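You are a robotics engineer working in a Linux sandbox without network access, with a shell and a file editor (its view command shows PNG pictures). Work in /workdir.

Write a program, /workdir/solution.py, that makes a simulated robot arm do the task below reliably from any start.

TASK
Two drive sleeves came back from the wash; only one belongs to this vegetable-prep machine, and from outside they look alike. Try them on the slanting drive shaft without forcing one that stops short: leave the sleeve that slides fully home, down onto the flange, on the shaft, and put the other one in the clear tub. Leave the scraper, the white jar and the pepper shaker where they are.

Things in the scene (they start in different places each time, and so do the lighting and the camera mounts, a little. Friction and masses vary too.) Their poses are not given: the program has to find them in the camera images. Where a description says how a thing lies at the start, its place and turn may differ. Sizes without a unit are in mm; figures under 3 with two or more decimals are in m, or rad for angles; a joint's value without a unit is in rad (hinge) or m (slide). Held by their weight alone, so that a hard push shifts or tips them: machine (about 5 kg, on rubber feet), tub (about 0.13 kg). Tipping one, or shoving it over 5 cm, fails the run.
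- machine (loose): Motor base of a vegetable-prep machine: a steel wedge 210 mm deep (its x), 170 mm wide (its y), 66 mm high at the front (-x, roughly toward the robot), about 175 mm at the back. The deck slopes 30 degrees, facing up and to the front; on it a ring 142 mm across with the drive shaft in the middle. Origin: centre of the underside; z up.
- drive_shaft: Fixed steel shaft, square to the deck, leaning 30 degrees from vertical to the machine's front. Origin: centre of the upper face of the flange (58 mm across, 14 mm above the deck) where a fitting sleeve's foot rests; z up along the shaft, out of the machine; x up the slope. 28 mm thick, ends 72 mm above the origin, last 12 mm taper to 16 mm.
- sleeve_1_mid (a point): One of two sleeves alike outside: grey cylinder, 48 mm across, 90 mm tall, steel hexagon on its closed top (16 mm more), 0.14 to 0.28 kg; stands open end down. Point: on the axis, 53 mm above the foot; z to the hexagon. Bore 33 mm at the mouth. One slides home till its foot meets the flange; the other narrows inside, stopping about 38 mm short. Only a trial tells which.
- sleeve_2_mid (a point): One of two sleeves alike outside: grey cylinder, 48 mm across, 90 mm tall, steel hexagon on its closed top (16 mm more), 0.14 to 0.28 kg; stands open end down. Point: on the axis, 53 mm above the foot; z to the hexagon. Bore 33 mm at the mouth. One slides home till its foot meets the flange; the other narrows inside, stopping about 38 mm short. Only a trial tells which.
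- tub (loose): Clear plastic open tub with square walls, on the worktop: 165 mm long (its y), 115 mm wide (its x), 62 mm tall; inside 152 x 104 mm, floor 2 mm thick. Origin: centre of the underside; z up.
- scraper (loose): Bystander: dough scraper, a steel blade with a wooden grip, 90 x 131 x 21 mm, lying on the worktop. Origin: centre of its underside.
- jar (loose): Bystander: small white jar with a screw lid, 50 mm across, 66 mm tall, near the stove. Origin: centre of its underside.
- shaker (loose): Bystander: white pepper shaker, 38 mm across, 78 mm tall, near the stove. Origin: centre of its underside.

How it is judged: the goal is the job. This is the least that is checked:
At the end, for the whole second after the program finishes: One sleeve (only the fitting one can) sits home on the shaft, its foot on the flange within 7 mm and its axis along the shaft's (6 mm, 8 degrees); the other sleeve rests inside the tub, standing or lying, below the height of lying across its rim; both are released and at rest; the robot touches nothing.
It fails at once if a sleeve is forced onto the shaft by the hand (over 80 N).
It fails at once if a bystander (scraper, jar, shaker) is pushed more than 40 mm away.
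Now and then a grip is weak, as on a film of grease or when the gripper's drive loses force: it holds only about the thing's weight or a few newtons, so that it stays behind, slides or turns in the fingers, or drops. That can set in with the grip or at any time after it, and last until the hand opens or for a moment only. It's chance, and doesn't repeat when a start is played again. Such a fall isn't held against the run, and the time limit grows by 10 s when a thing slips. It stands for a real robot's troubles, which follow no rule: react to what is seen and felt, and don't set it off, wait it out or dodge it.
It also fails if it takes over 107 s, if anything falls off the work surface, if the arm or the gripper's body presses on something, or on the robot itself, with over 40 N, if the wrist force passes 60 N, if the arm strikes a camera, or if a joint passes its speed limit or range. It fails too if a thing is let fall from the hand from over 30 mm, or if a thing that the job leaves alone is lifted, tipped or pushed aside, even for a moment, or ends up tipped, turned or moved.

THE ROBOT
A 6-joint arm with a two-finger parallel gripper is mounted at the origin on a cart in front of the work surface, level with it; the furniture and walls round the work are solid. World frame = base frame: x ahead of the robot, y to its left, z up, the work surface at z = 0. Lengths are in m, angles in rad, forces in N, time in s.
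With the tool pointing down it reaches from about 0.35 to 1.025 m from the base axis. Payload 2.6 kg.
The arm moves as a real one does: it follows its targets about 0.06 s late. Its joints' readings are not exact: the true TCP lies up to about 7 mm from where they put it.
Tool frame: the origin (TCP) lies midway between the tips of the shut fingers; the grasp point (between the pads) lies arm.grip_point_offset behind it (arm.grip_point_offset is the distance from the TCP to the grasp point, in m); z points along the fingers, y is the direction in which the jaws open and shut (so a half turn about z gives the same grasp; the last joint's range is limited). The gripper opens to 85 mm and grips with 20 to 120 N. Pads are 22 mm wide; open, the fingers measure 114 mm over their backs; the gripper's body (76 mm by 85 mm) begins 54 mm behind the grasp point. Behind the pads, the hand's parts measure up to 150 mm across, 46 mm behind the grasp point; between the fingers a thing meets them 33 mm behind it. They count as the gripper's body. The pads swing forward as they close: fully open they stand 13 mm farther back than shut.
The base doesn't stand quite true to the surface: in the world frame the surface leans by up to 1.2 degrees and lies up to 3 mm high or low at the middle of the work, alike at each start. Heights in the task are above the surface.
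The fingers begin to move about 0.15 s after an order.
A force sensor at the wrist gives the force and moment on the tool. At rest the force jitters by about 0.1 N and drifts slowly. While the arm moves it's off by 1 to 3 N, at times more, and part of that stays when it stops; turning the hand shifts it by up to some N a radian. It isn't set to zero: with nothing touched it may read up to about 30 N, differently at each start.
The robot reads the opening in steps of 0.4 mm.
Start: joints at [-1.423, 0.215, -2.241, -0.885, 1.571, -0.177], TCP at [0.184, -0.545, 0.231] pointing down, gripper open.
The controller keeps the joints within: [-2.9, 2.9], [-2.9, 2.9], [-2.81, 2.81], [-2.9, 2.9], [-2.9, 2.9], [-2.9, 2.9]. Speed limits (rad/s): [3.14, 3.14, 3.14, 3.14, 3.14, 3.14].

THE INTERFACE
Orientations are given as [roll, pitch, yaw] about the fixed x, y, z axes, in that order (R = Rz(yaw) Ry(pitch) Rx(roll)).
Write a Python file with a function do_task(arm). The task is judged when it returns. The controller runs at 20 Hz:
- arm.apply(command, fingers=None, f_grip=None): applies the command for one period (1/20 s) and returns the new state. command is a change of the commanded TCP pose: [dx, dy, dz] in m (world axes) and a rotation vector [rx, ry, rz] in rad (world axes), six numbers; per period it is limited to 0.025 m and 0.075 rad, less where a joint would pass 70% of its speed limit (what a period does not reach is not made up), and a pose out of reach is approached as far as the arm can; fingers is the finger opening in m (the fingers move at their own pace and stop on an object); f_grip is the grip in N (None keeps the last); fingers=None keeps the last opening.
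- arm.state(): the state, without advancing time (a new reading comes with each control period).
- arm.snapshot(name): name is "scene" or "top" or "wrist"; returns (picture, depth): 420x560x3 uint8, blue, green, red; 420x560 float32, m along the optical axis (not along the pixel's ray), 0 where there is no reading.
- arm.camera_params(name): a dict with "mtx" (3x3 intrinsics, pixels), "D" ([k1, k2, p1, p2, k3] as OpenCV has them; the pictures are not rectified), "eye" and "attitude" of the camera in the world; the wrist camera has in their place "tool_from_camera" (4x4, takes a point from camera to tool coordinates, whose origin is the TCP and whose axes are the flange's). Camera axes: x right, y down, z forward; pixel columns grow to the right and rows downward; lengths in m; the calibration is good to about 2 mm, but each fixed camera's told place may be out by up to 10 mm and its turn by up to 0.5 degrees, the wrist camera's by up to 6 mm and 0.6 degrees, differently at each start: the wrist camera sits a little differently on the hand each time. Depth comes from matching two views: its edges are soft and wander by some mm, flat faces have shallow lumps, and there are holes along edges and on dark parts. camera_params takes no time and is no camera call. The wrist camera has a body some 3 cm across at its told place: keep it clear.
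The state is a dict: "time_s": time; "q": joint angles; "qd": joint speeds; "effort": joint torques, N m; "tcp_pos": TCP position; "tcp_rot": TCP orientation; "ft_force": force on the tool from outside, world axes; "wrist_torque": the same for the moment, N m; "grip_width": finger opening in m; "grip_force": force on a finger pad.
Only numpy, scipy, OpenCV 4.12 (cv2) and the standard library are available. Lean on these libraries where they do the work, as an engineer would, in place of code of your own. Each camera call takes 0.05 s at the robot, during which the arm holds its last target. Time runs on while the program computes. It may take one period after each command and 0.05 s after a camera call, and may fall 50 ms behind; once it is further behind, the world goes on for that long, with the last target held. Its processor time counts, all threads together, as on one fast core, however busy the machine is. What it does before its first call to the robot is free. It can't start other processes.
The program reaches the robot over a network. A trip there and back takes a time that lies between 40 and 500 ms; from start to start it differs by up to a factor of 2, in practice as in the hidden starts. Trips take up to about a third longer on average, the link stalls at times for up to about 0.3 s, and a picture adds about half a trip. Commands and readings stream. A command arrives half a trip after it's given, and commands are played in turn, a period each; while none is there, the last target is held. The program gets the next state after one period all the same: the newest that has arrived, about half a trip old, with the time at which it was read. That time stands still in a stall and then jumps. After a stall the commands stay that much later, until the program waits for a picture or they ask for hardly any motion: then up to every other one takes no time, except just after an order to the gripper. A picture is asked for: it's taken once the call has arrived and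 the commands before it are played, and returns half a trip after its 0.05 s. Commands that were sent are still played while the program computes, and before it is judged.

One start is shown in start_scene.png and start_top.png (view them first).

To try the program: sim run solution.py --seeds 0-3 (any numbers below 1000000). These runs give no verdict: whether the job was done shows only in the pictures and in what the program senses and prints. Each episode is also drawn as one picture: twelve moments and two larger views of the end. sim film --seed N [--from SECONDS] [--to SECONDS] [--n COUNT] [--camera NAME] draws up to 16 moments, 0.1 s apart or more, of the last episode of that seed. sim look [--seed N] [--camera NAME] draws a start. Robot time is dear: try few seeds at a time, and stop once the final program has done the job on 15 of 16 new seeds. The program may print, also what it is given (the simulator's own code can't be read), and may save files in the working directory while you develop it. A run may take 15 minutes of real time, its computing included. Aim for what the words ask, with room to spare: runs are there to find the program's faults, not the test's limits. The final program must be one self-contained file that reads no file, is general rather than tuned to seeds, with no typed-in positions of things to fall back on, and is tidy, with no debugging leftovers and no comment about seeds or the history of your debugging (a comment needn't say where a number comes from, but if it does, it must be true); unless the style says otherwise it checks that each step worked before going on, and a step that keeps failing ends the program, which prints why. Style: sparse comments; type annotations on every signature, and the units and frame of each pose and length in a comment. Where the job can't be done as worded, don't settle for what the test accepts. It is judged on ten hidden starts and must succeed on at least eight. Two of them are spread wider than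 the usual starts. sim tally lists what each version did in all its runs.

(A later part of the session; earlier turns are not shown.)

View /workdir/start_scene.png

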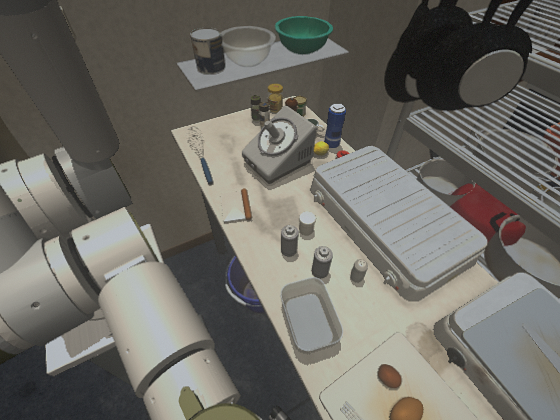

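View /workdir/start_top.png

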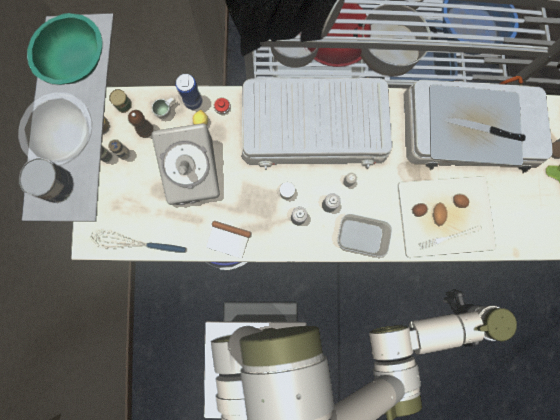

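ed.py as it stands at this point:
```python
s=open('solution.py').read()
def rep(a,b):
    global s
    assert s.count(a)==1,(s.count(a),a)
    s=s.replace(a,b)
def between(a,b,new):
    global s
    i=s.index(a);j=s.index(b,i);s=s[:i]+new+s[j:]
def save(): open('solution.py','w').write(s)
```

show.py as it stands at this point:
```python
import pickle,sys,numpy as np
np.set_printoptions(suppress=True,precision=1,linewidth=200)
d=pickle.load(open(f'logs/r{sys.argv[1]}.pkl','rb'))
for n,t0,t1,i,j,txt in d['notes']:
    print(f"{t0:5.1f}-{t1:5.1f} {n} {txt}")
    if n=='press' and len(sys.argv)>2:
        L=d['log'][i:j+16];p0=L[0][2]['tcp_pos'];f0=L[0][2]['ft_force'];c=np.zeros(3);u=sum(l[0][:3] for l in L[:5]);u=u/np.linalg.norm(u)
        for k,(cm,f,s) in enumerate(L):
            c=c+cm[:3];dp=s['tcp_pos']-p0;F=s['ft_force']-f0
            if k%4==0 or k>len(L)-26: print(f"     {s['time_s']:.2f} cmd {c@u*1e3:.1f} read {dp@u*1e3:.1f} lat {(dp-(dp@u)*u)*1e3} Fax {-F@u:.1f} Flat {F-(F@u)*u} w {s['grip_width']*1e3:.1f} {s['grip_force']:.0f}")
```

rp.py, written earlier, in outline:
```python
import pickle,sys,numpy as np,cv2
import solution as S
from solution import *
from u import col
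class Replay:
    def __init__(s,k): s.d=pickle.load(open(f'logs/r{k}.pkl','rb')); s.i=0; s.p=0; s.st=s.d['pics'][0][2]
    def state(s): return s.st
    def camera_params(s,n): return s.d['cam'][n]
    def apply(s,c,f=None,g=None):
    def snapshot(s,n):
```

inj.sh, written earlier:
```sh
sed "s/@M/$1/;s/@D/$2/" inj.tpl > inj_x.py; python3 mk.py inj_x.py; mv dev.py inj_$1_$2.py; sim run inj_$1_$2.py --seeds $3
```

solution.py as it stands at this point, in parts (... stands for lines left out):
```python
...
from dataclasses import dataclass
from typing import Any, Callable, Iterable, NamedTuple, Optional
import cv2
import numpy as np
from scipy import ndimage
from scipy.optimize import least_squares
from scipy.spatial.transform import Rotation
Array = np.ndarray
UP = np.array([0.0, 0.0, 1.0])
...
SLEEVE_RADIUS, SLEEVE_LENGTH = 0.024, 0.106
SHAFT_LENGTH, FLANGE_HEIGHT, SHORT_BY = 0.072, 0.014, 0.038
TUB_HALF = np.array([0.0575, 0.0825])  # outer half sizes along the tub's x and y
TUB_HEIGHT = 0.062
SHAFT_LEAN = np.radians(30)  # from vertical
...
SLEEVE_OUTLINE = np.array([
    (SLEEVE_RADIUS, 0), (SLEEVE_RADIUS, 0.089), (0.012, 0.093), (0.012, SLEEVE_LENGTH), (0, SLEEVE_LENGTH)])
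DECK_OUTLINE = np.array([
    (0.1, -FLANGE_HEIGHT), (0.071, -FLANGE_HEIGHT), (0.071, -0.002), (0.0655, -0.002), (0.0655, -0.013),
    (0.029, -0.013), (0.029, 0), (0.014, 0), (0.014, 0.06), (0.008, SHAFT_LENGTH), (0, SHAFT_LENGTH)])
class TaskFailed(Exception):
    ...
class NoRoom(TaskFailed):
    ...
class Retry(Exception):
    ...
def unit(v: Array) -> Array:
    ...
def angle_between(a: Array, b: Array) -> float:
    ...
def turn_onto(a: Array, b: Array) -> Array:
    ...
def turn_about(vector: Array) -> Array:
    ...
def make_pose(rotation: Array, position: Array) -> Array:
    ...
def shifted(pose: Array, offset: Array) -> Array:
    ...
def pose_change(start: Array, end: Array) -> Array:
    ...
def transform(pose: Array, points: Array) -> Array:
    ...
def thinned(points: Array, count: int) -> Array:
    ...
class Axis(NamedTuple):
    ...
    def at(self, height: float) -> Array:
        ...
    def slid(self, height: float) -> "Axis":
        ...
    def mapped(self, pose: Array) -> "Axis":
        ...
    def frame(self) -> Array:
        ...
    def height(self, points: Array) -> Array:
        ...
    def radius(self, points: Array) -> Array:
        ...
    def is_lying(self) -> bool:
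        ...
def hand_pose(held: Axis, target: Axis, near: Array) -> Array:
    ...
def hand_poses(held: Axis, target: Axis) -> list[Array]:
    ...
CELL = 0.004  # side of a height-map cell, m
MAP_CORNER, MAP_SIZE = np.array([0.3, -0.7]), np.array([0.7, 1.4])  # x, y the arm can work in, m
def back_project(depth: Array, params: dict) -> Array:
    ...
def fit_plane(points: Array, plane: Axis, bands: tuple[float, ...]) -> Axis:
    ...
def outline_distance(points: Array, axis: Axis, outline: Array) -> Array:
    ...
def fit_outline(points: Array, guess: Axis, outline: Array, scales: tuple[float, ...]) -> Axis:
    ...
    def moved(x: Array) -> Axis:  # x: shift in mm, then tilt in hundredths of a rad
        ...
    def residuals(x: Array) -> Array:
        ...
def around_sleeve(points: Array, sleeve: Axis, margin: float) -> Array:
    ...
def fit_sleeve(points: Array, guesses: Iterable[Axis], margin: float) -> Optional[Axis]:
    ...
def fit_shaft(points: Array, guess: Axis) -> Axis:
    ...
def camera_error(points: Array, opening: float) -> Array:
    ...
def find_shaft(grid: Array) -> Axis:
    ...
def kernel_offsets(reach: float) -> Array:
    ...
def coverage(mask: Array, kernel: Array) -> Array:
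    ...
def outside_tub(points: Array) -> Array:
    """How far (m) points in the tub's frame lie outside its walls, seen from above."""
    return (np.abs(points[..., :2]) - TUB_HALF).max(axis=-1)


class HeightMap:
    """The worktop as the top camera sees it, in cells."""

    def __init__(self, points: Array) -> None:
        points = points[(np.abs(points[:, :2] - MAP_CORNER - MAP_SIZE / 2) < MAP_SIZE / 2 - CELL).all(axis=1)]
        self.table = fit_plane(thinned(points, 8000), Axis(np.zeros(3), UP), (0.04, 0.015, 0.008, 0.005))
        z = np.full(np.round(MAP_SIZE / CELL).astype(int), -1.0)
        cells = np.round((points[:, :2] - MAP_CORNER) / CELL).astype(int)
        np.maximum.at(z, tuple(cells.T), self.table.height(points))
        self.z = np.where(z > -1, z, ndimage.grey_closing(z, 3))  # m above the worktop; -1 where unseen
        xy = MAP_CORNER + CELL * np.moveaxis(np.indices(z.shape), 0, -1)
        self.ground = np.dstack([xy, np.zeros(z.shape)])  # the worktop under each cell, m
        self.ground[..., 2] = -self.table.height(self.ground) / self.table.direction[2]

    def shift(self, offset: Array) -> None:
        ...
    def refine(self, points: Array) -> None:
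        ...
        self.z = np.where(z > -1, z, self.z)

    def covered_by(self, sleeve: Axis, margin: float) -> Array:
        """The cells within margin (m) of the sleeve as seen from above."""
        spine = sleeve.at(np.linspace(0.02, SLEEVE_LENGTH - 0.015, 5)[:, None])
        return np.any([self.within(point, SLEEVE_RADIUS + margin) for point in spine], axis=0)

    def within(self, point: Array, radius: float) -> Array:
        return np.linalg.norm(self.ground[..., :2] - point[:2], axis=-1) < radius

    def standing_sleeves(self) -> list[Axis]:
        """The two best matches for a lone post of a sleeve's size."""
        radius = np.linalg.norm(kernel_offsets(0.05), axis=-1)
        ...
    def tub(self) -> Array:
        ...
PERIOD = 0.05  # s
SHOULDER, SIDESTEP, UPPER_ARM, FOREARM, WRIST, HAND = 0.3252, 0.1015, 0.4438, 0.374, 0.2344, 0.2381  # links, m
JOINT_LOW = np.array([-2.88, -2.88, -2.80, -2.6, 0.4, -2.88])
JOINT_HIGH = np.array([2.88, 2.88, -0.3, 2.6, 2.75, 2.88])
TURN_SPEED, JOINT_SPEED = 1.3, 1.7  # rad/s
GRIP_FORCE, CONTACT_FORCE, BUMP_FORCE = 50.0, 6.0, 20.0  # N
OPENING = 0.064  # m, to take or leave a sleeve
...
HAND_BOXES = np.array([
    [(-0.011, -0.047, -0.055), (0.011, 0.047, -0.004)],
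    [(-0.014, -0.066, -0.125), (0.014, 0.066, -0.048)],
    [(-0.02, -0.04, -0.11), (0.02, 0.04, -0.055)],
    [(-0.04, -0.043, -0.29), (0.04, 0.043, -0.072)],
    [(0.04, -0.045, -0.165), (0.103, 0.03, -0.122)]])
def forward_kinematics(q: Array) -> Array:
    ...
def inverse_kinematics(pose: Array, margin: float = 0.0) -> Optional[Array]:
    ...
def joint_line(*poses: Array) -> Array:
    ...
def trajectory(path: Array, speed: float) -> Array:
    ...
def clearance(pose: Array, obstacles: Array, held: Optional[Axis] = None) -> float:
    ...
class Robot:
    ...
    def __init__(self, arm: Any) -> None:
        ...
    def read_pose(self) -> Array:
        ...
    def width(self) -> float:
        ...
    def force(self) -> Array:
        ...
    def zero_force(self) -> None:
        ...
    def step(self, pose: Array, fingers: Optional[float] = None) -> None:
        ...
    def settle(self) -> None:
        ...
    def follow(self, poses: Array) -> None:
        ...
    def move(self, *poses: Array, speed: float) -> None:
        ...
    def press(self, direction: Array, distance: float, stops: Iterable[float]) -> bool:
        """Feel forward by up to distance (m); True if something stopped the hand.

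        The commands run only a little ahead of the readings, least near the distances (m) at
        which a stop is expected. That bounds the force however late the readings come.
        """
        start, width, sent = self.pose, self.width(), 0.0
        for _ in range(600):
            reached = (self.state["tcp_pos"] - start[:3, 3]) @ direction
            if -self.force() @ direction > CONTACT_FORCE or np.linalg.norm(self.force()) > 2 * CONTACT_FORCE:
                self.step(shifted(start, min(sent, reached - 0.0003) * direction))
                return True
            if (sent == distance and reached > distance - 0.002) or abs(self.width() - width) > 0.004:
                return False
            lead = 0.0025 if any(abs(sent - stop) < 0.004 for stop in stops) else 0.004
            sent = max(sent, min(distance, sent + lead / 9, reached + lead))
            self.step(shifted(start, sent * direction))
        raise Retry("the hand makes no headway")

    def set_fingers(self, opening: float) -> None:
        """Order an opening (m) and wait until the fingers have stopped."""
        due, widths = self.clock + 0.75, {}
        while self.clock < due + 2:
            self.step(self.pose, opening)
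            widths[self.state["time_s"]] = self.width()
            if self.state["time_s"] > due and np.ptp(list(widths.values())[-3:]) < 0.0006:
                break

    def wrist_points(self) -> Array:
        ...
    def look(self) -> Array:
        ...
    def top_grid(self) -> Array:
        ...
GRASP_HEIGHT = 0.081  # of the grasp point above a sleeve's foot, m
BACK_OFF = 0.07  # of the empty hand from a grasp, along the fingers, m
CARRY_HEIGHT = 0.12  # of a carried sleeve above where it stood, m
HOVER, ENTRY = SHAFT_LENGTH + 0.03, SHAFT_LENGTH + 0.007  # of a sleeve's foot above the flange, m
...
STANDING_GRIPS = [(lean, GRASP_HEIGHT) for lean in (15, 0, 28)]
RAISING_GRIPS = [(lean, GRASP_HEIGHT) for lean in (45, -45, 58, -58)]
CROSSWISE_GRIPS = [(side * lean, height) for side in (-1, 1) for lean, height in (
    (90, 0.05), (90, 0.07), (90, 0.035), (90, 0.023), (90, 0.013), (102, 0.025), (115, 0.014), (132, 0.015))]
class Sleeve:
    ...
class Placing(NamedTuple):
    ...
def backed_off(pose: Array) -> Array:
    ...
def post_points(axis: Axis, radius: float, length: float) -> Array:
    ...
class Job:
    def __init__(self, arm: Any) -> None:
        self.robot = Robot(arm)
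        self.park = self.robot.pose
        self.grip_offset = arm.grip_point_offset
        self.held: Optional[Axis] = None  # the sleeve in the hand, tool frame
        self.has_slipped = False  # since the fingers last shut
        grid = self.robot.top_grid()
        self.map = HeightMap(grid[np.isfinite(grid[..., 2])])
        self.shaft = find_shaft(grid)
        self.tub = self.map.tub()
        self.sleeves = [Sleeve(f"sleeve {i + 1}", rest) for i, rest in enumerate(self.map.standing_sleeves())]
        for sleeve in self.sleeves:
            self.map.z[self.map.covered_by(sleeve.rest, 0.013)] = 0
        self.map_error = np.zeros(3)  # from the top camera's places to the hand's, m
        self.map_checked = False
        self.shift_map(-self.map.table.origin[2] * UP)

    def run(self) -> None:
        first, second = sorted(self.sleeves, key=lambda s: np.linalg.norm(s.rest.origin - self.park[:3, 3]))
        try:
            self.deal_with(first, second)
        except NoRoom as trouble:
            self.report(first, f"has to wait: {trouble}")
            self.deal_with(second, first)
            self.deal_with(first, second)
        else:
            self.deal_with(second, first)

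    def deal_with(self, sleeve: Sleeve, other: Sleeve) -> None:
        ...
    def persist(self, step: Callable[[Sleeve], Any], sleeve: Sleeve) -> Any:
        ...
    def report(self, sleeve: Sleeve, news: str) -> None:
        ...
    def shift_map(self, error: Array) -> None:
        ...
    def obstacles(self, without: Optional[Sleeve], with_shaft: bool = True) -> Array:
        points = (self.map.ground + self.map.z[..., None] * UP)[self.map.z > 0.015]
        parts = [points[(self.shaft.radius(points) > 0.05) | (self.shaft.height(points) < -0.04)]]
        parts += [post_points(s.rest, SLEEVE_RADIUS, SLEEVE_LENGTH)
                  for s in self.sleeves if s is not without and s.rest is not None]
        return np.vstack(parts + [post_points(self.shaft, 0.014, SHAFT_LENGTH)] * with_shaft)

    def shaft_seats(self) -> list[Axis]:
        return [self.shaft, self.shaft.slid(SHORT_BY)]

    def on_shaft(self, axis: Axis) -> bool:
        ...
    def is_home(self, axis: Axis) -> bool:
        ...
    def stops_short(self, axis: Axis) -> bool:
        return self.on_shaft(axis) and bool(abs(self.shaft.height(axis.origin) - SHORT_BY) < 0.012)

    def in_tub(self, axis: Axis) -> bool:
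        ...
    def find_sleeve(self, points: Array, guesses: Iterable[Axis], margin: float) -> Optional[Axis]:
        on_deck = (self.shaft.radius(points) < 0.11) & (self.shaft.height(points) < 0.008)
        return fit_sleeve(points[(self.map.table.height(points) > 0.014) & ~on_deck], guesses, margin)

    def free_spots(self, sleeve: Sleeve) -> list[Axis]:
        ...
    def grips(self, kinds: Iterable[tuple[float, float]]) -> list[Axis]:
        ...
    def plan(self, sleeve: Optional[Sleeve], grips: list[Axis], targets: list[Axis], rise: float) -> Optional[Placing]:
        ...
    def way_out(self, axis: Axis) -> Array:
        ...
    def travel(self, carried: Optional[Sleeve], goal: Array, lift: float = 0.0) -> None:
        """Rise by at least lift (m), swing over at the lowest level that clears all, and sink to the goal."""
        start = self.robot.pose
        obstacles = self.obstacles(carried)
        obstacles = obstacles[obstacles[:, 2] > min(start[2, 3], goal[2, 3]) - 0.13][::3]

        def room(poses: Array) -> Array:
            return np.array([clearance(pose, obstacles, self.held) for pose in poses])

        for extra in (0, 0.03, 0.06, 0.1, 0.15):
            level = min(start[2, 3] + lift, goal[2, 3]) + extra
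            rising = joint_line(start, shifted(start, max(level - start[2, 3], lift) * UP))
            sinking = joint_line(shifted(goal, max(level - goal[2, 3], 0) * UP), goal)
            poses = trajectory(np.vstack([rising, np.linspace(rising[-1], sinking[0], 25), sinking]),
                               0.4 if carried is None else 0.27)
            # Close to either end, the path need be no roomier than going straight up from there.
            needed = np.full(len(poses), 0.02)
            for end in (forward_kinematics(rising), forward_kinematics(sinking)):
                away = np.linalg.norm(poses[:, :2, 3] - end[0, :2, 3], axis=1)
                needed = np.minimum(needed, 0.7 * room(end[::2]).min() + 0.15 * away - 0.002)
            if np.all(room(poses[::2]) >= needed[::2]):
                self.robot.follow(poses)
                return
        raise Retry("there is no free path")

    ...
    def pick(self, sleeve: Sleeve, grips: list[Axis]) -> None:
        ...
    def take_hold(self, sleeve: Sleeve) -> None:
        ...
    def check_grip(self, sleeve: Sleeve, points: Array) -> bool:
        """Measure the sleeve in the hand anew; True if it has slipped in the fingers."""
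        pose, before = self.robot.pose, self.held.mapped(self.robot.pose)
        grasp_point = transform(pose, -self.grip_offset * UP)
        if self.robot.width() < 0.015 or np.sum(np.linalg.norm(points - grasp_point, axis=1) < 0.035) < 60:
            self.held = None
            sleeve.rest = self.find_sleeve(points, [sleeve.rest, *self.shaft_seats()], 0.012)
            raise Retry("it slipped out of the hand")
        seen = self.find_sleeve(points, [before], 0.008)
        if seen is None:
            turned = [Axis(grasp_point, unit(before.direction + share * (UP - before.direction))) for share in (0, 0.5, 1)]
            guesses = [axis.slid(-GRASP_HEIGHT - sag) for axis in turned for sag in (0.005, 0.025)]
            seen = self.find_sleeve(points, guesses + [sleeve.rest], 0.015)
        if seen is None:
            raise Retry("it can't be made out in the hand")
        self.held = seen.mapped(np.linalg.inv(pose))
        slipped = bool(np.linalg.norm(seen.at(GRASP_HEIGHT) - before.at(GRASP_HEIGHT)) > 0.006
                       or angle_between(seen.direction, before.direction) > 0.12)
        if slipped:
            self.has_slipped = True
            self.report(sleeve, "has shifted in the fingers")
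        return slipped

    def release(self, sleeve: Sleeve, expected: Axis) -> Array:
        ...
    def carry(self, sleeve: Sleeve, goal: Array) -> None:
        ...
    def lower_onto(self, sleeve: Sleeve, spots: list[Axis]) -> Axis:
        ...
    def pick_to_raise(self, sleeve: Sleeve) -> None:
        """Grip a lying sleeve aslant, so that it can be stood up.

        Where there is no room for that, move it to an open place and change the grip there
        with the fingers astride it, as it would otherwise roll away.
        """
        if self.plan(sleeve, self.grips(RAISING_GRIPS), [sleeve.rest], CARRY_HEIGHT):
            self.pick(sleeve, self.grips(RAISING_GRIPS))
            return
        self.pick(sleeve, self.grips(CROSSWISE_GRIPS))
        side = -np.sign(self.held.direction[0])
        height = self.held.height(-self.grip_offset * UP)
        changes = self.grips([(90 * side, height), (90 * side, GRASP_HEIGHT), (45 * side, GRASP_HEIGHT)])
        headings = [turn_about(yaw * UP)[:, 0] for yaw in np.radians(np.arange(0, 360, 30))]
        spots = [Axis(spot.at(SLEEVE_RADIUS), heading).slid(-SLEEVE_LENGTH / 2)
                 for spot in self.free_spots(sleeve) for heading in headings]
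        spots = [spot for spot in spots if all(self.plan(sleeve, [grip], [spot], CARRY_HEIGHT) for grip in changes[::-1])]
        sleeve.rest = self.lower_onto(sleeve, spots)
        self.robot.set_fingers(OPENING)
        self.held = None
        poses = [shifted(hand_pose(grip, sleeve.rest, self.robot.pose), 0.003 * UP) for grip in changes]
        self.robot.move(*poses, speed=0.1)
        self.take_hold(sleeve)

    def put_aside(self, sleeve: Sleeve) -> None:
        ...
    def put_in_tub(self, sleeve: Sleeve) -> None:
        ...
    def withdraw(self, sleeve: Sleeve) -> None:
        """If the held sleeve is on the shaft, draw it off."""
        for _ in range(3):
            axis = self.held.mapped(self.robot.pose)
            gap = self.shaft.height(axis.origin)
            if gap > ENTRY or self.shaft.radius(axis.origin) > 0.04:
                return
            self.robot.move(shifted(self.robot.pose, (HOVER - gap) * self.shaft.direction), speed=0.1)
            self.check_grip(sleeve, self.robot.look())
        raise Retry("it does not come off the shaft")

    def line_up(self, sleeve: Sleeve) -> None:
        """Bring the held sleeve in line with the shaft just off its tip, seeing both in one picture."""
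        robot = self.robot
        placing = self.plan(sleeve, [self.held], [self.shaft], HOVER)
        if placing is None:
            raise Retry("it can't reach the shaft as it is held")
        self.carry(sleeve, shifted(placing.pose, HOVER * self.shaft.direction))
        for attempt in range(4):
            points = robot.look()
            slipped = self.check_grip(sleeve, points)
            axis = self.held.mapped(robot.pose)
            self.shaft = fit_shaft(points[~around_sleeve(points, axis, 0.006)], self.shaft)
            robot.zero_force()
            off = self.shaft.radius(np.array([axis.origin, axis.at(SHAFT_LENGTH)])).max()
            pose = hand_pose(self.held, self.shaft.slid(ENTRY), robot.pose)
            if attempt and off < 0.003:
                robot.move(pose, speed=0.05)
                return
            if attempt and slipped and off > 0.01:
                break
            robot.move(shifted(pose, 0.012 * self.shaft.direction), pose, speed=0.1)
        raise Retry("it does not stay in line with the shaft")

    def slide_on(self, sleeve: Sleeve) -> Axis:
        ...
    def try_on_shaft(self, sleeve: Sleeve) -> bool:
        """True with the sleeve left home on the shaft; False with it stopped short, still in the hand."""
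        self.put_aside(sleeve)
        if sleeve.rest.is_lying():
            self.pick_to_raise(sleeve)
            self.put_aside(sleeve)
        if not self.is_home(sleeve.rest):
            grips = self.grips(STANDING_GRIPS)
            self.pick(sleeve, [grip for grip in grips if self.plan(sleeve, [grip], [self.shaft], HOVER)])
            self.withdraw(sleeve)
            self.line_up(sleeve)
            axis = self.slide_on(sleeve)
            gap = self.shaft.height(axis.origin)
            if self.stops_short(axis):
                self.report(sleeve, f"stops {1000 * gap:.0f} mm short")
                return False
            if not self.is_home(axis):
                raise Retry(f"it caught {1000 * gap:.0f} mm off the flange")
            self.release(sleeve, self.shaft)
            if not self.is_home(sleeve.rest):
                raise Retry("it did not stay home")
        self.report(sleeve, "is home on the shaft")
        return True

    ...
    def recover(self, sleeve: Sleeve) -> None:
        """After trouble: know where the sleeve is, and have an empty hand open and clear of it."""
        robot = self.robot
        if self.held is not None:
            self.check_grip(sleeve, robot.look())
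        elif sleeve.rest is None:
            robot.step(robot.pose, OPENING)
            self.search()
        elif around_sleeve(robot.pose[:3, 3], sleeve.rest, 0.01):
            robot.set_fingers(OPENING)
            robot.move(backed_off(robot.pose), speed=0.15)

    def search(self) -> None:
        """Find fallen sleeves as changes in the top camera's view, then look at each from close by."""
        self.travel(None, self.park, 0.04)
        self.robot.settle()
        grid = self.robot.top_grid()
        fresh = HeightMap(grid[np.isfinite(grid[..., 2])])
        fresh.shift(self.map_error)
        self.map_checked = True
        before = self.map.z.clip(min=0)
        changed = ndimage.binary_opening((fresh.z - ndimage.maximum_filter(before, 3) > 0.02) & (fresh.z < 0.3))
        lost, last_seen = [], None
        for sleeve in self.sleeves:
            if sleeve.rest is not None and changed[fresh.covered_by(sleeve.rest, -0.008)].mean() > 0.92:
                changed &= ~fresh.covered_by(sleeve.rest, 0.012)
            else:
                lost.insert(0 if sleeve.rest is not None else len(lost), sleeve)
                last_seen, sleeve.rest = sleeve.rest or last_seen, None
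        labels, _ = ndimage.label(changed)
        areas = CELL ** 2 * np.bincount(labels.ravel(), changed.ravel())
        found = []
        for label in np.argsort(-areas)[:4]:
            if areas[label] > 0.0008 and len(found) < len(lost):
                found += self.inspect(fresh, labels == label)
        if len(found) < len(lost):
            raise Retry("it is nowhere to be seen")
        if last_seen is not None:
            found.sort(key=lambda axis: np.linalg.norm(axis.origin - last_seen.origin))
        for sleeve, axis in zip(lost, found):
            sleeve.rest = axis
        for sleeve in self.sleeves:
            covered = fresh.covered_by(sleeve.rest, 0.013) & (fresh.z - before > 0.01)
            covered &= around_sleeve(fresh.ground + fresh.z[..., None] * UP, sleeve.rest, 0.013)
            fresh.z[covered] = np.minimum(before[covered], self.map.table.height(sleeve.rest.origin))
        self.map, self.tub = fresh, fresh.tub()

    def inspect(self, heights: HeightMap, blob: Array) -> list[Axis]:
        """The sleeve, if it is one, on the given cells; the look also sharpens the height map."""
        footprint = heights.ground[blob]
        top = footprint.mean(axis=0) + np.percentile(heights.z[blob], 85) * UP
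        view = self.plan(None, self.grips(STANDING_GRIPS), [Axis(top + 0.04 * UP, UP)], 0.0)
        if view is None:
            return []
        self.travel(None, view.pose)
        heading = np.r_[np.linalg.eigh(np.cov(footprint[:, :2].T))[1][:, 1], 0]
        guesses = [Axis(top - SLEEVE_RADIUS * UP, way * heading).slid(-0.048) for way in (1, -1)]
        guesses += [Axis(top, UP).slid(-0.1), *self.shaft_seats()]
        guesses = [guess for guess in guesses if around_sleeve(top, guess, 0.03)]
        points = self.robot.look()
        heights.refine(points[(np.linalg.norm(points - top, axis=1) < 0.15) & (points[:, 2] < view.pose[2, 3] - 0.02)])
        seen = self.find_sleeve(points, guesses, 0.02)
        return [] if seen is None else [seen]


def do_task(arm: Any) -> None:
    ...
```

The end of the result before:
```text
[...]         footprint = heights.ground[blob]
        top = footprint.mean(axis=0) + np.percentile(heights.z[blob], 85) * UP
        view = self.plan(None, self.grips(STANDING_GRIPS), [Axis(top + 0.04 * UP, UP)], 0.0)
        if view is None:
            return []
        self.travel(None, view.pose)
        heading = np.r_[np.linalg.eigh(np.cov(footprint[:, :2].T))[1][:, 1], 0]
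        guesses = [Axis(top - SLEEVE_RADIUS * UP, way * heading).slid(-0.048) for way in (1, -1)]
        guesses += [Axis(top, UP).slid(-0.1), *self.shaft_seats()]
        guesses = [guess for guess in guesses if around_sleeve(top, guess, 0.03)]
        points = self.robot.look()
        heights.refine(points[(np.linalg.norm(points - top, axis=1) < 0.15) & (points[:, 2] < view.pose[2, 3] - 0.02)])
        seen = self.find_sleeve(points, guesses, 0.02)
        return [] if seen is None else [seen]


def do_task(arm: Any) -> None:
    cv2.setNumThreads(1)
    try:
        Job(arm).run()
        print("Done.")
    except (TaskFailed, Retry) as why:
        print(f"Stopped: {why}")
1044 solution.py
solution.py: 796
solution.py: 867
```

```bash
cd /workdir; cat > e9.py <<'E'
from ed import *
rep('''        start, width, sent = self.pose, self.width(), 0.0
        for _ in range(600):
''','''        start, width, sent, advanced_at = self.pose, self.width(), 0.0, self.clock
        while self.state["time_s"] < advanced_at + 1.5:
''')
rep('''                return False
            lead =''','''                break
            lead =''')
rep('''            sent = max(sent, min(distance, sent + lead / 9, reached + lead))
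            self.step(shifted(start, sent * direction))
        raise Retry("the hand makes no headway")
''','''            allowed = min(distance, sent + lead / 9, reached + lead)
            if allowed > sent + 0.00005:
                advanced_at = self.clock
            sent = max(sent, allowed)
            self.step(shifted(start, sent * direction))
        return False
''')
rep('''        due, widths = self.clock + 0.75, {}
''','''        due, start, widths = self.clock + 0.7, self.width(), {}
''')
rep('''            if self.state["time_s"] > due and np.ptp(list(widths.values())[-3:]) < 0.0006:
''','''            answered = abs(self.width() - start) > 0.002 or abs(self.width() - opening) < 0.002
            if answered and self.state["time_s"] > due and np.ptp(list(widths.values())[-3:]) < 0.0006:
''')
rep('''        first, second = sorted(self.sleeves, key=lambda s: np.linalg.norm(s.rest.origin - self.park[:3, 3]))
''','''        distances = [np.linalg.norm(sleeve.rest.origin - self.park[:3, 3]) for sleeve in self.sleeves]
        first, second = (self.sleeves[i] for i in np.argsort(distances))
''')
rep('''        return [self.shaft, self.shaft.slid(SHORT_BY)]
''','''        """Where a sleeve may come to rest on the shaft, if that is still free."""
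        return [] if any(sleeve.fits for sleeve in self.sleeves) else [self.shaft, self.shaft.slid(SHORT_BY)]
''')
rep("SHORT_BY) < 0.012)","SHORT_BY) < 0.009)")
rep("(self.shaft.radius(points) < 0.11) & (self.shaft.height(points) < 0.008)","(self.shaft.radius(points) < 0.08) & (self.shaft.height(points) < 0.008)")
rep('''            turned = [Axis(grasp_point, unit(before.direction + share * (UP - before.direction))) for share in (0, 0.5, 1)]
            guesses = [axis.slid(-GRASP_HEIGHT - sag) for axis in turned for sag in (0.005, 0.025)]
''','''            swings = [before.direction, unit(before.direction + UP), UP]
            guesses = [Axis(grasp_point, swing).slid(-GRASP_HEIGHT - sag) for swing in swings for sag in (0.005, 0.025)]
''')
rep('''        spots = [spot for spot in spots if all(self.plan(sleeve, [grip], [spot], CARRY_HEIGHT) for grip in changes[::-1])]
''','''        spots = [spot for spot in spots
                 if all(self.plan(sleeve, [grip], [spot], CARRY_HEIGHT) for grip in reversed(changes))]
''')
rep("            self.search()\n","            self.search(sleeve)\n")
between("    def search(self)","    def inspect",'''    def search(self, sleeve: Sleeve) -> None:
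        """Find a fallen sleeve, and the other if it was knocked, as changes in the top camera's view."""
        self.travel(None, self.park, 0.04)
        self.robot.settle()
        fresh = HeightMap(self.robot.top_grid())
        fresh.shift(self.map_error)
        self.map_checked = True
        before = self.map.z.clip(min=0)
        changed = ndimage.binary_opening((fresh.z - ndimage.maximum_filter(before, 3) > 0.02) & (fresh.z < 0.3))
        other = next(s for s in self.sleeves if s is not sleeve)
        other_stayed = other.fits or changed[fresh.covered_by(other.rest, -0.008)].mean() > 0.92
        if other_stayed:
            changed &= ~fresh.covered_by(other.rest, 0.012)
        wanted, found = 1 if other_stayed else 2, []
        labels, _ = ndimage.label(changed)
        areas = CELL ** 2 * np.bincount(labels.ravel(), changed.ravel())
        for label in np.argsort(-areas)[:4]:
            if areas[label] > 0.0008 and len(found) < wanted:
                found += self.inspect(fresh, labels == label)
        if len(found) < wanted:
            raise Retry("it is nowhere to be seen")
        if not other_stayed:
            other.rest = found.pop(np.argmin([np.linalg.norm(axis.origin - other.rest.origin) for axis in found]))
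        sleeve.rest = found[0]
        for rest in (sleeve.rest, other.rest):
            own = fresh.covered_by(rest, 0.013) & around_sleeve(fresh.tops(), rest, 0.013) & (fresh.z > before + 0.01)
            fresh.z[own] = np.minimum(before[own], fresh.table.height(rest.origin))
        self.map, self.tub = fresh, fresh.tub()

''')
rep("HeightMap(grid[np.isfinite(grid[..., 2])])","HeightMap(grid)")
rep('''    def __init__(self, points: Array) -> None:
        points = points[(np.abs(points[:, :2] - MAP_CORNER - MAP_SIZE / 2) < MAP_SIZE / 2 - CELL).all(axis=1)]''',
'''    def __init__(self, grid: Array) -> None:
        points = grid[(np.abs(grid[..., :2] - MAP_CORNER - MAP_SIZE / 2) < MAP_SIZE / 2 - CELL).all(axis=-1)]''')
rep("(self.map.ground + self.map.z[..., None] * UP)[self.map.z > 0.015]","self.map.tops()[self.map.z > 0.015]")
rep('''    def within(self''','''    def tops(self) -> Array:
        return self.ground + self.z[..., None] * UP

    def within(self''')
save()
E
python3 e9.py; awk 'length>120{print FILENAME": "FNR}' solution.py; bash inj.sh line_up 32 12-13; bash inj.sh lower_onto 30 14-15
```

```text
seed 12: ran (88.57 s, 1.47 s of it while the program computed)
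  peaks (forces smoothed over 0.04 s; joint_speed as a share of its limit): {'wrist_N': 15.33, 'joint_speed': 0.54}
  printed:
    INJECT 8.7333
    10.8 s: sleeve 1 gives trouble: it slipped out of the hand
    72.2 s: sleeve 1 is home on the shaft
    87.0 s: sleeve 2 is in the tub
    Done.
    log 21
seed 13: ran (51.02 s, 1.02 s of it while the program computed)
  peaks (forces smoothed over 0.04 s; joint_speed as a share of its limit): {'wrist_N': 15.12, 'joint_speed': 0.36}
  printed:
    INJECT 9.0833
    11.3 s: sleeve 2 gives trouble: it slipped out of the hand
    19.2 s: sleeve 2 has to wait: there is no room to grip sleeve 2
    37.1 s: sleeve 1 stops 38 mm short
    49.5 s: sleeve 1 is in the tub
    Stopped: there is no room to grip sleeve 2
    log 20
seed 12 drawn, picture: /workdir/pics/film_29_12.png
seed 13 drawn, picture: /workdir/pics/film_29_13.png
2 run
seed 14: ran (32.91 s, 0.88 s of it while the program computed)
  peaks (forces smoothed over 0.04 s; joint_speed as a share of its limit): {'wrist_N': 13.48, 'joint_speed': 0.53}
  printed:
    11.1 s: sleeve 2 has shifted in the fingers
    30.6 s: sleeve 2 is home on the shaft
    30.8 s: sleeve 1 gives trouble: there is no free path
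    30.8 s: sleeve 1 gives trouble: there is no free path
    31.0 s: sleeve 1 gives trouble: there is no free path
    31.1 s: sleeve 1 gives trouble: there is no free path
    31.2 s: sleeve 1 gives trouble: there is no free path
    31.2 s: sleeve 1 gives trouble: there is no free path
    Stopped: put_in_tub keeps failing for sleeve 1
    log 22
seed 15: ran (43.5 s, 0.92 s of it while the program computed)
  peaks (forces smoothed over 0.04 s; joint_speed as a share of its limit): {'wrist_N': 7.53, 'joint_speed': 0.44}
  printed:
    26.5 s: sleeve 2 is home on the shaft
    INJECT 33.9
    35.4 s: sleeve 1 gives trouble: it slipped out of the hand
    41.9 s: sleeve 1 is in the tub
    Done.
    log 23
seed 14 drawn, picture: /workdir/pics/film_31_14.png
seed 15 drawn, picture: /workdir/pics/film_31_15.png
2 run
```

```bash
cd /workdir; python3 show.py 22 | cut -c1-170 | head -16; cat > t5.py <<'E'
from rp import *
import inspect
orig=Job.travel
def tr(self,carried,goal,lift=0.0):
    try: orig(self,carried,goal,lift)
    except Retry:
        start=self.robot.pose;obstacles=self.obstacles(carried);obstacles = obstacles[obstacles[:, 2] > min(start[2, 3], goal[2, 3]) - 0.13][::3]
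        print(start[:3,3],goal[:3,3],inverse_kinematics(start),inverse_kinematics(goal))
        room=lambda poses:np.array([clearance(pose, obstacles, self.held) for pose in poses])
        for extra in (0,.03,.1,.15):
            level = min(start[2, 3] + lift, goal[2, 3]) + extra
            rising = joint_line(start, shifted(start, max(level - start[2, 3], lift) * UP));sinking = joint_line(shifted(goal, max(level - goal[2, 3], 0) * UP), goal)
            poses = trajectory(np.vstack([rising, np.linspace(rising[-1], sinking[0], 25), sinking]),.4)
            print(extra,room(poses[::2])*1000,room(forward_kinematics(rising))*1000,room(forward_kinematics(sinking))*1000)
        raise SystemExit
Job.travel=tr
replay(22)
E
python3 t5.py; python3 rp.py 20 >/dev/null; python3 -c "
import cv2,numpy as np,pickle
w=[p[1][0] for p in pickle.load(open('logs/r20.pkl','rb'))['pics'] if p[0]=='wrist']
cv2.imwrite('m2.png',np.vstack([cv2.imread('pics/film_31_14.png')[675:],cv2.imread('pics/film_29_13.png')[675:],np.hstack([w[4],np.zeros((420,640,3),np.uint8)])]))"
```

View /workdir/m2.png

```text
  1.2-  3.0 travel 
  7.6-  7.6 check_grip False grasp [ -0.5   0.  -19.4] dir [-0.256 -0.    -0.967] vs shaft [-158.7 -389.     4.9] [-124.4 -381.2] shaft [539.8 248.7 129.5]
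  1.2-  7.6 pick 
  7.6-  7.6 withdraw 
  7.6- 10.1 travel 
 11.1- 11.1 check_grip True grasp [ -2.9  -0.1 -15. ] dir [ 0.024  0.005 -1.   ] vs shaft [-26.   -4.6 101.3] [-6.1 -1.1] shaft [539.8 248.7 129.5]
 13.3- 13.3 check_grip False grasp [ -3.8  -0.1 -13.7] dir [ 0.088  0.003 -0.996] vs shaft [-6.4 -1.2 77.2] [-1.8 -0.2] shaft [544.2 251.8 133.3]
 15.2- 15.2 check_grip False grasp [ -3.7  -0.  -13.7] dir [ 0.091  0.006 -0.996] vs shaft [-0.   0.3 79.7] [0.2 0.1] shaft [544.  251.5 133.1]
  7.6- 15.6 line_up 
 15.6- 26.6 press False
 27.7- 27.7 check_grip False grasp [ -3.9  -0.  -13.8] dir [ 0.098  0.006 -0.995] vs shaft [ 0.5 -0.1  1. ] [ 0.7 -0. ] shaft [544.4 251.3 133. ]
 27.7- 30.7 release Axis(origin=array([0.5423, 0.2511, 0.1327]), direction=array([-0.4911, -0.0929,  0.8661])) gap 0.0007765499267663284 tub [-0.0036  0.6411  0.1258]
 30.8- 30.8 travel 
 30.7- 30.8 pick 
 30.8- 30.8 recover 
 30.8- 30.8 travel 
11.1 s: sleeve 2 has shifted in the fingers
30.6 s: sleeve 2 is home on the shaft
[0.477 0.239 0.252] [ 0.554 -0.152  0.133] [ 0.308  0.637 -2.68  -2.35   1.493  0.091] [-0.408  0.437 -2.088 -0.693  1.48  -0.268]
0 [33.642 28.616 16.922  0.     0.     0.248 32.414 49.862 50.    50.    50.    41.431 27.829 25.433 24.975 25.424] [33.642 33.642 33.642] [25.593 25.593 25.593]
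0.03 [33.642 28.646 17.056  0.     0.     1.617 35.541 50.    50.    50.    50.    50.    47.986 42.284 37.116 31.925 26.146] [33.642 33.642 33.642] [50.    49.569 43.573 37.578 31.585 25.593]
0.1 [33.642 28.678 17.353  0.593  0.    10.89  42.994 50.    50.    50.    50.    50.    50.    50.    50.    50.    50.    35.612 26.74 ] [33.642 33.642 33.642] [50.    50.    50.    50.    50.    50.    50.    50.    50.    50.    42.241 33.915 25.593]
0.15 [33.642 37.611 38.118 32.992 21.775 19.987 40.69  50.    50.    50.    50.    50.    50.    50.    50.    50.    50.    50.    50.    37.741 27.455] [33.642 38.741 44.066 49.592 50.    50.   ] [50.    50.    50.    50.    50.    50.    50.    50.    50.    50.    50.    50.    50.    50.    44.323 34.956 25.593]
```

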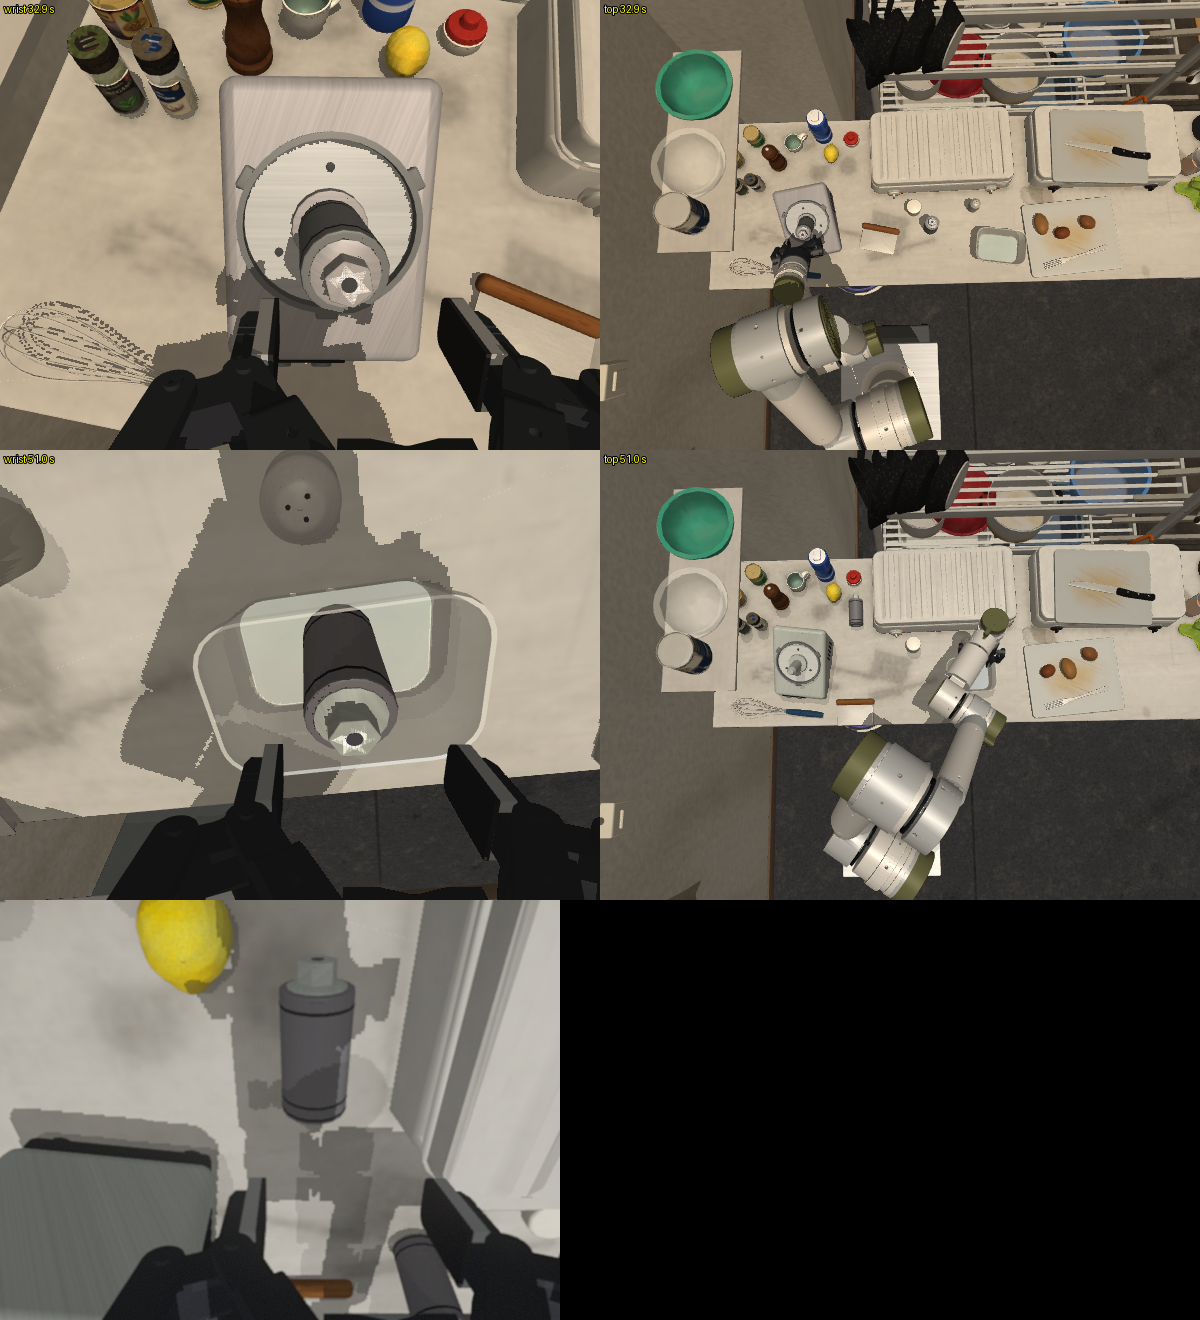

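```bash
cd /workdir; cat > e10.py <<'E'
from ed import *
rep('''        for extra in (0, 0.03, 0.06, 0.1, 0.15):
            level = min(start[2, 3] + lift, goal[2, 3]) + extra
            rising = joint_line(start, shifted(start, max(level - start[2, 3], lift) * UP))
            sinking = joint_line(shifted(goal, max(level - goal[2, 3], 0) * UP), goal)
''','''        low, high = sorted((start[2, 3] + lift, goal[2, 3]))
        for level in np.arange(low, high + 0.16, 0.03):
            try:
                rising = joint_line(start, shifted(start, max(level - start[2, 3], lift) * UP))
                sinking = joint_line(shifted(goal, max(level - goal[2, 3], 0) * UP), goal)
            except Retry:
                break
''')
rep("if gap > ENTRY or self","if gap > SHAFT_LENGTH + 0.002 or self")
rep('''            if attempt and off < 0.003:
''','''            if inverse_kinematics(shifted(pose, (HOVER - ENTRY) * self.shaft.direction), 0.01) is None:
                raise Retry("it can't reach the shaft as it is held")
            if attempt and off < 0.003:
''')
save()
E
python3 e10.py; cat > inj2.py <<'E'

_s=dict(a=0,b=0,c=0)
_mv=Robot.move
def _move(self,*p,speed):
    if speed==0.08 and not _s["a"]:
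        _s["a"]=1; print("INJECT stay behind")
        for _ in range(6): self.step(self.pose,0.0505)
    return _mv(self,*p,speed=speed)
Robot.move=_move
_lu=Job.line_up
def _line(self,s):
    _lu(self,s)
    if not _s["b"]: _s["b"]=1; raise Retry("INJECT line-up failure")
Job.line_up=_line
_so=Job.slide_on
def _slide(self,s):
    r=_so(self,s); self.has_slipped=True; return r
Job.slide_on=_slide
E
python3 mk.py inj2.py; mv dev.py inj_branches.py; sim run inj_branches.py --seeds 5;  python3 mk.py; sim run dev.py --seeds 14
```

```text
seed 5: ran (97.02 s, 1.17 s of it while the program computed)
  peaks (forces smoothed over 0.04 s; joint_speed as a share of its limit): {'wrist_N': 14.28, 'joint_speed': 0.29}
  printed:
    INJECT stay behind
    7.4 s: sleeve 2 has shifted in the fingers
    10.5 s: sleeve 2 gives trouble: it slipped as it was lifted
    22.2 s: sleeve 2 gives trouble: INJECT line-up failure
    40.5 s: sleeve 2 has shifted in the fingers
    49.2 s: sleeve 2 stops 38 mm short
    69.5 s: sleeve 2 is in the tub
    95.5 s: sleeve 1 is home on the shaft
    Done.
    log 24
seed 5 drawn, picture: /workdir/pics/film_32_5.png
1 run
seed 14: ran (46.64 s, 0.55 s of it while the program computed)
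  peaks (forces smoothed over 0.04 s; joint_speed as a share of its limit): {'wrist_N': 16.89, 'joint_speed': 0.37}
  printed:
    29.3 s: sleeve 2 is home on the shaft
    45.0 s: sleeve 1 is in the tub
    Done.
    log 25
seed 14 drawn, picture: /workdir/pics/film_33_14.png
1 run
```

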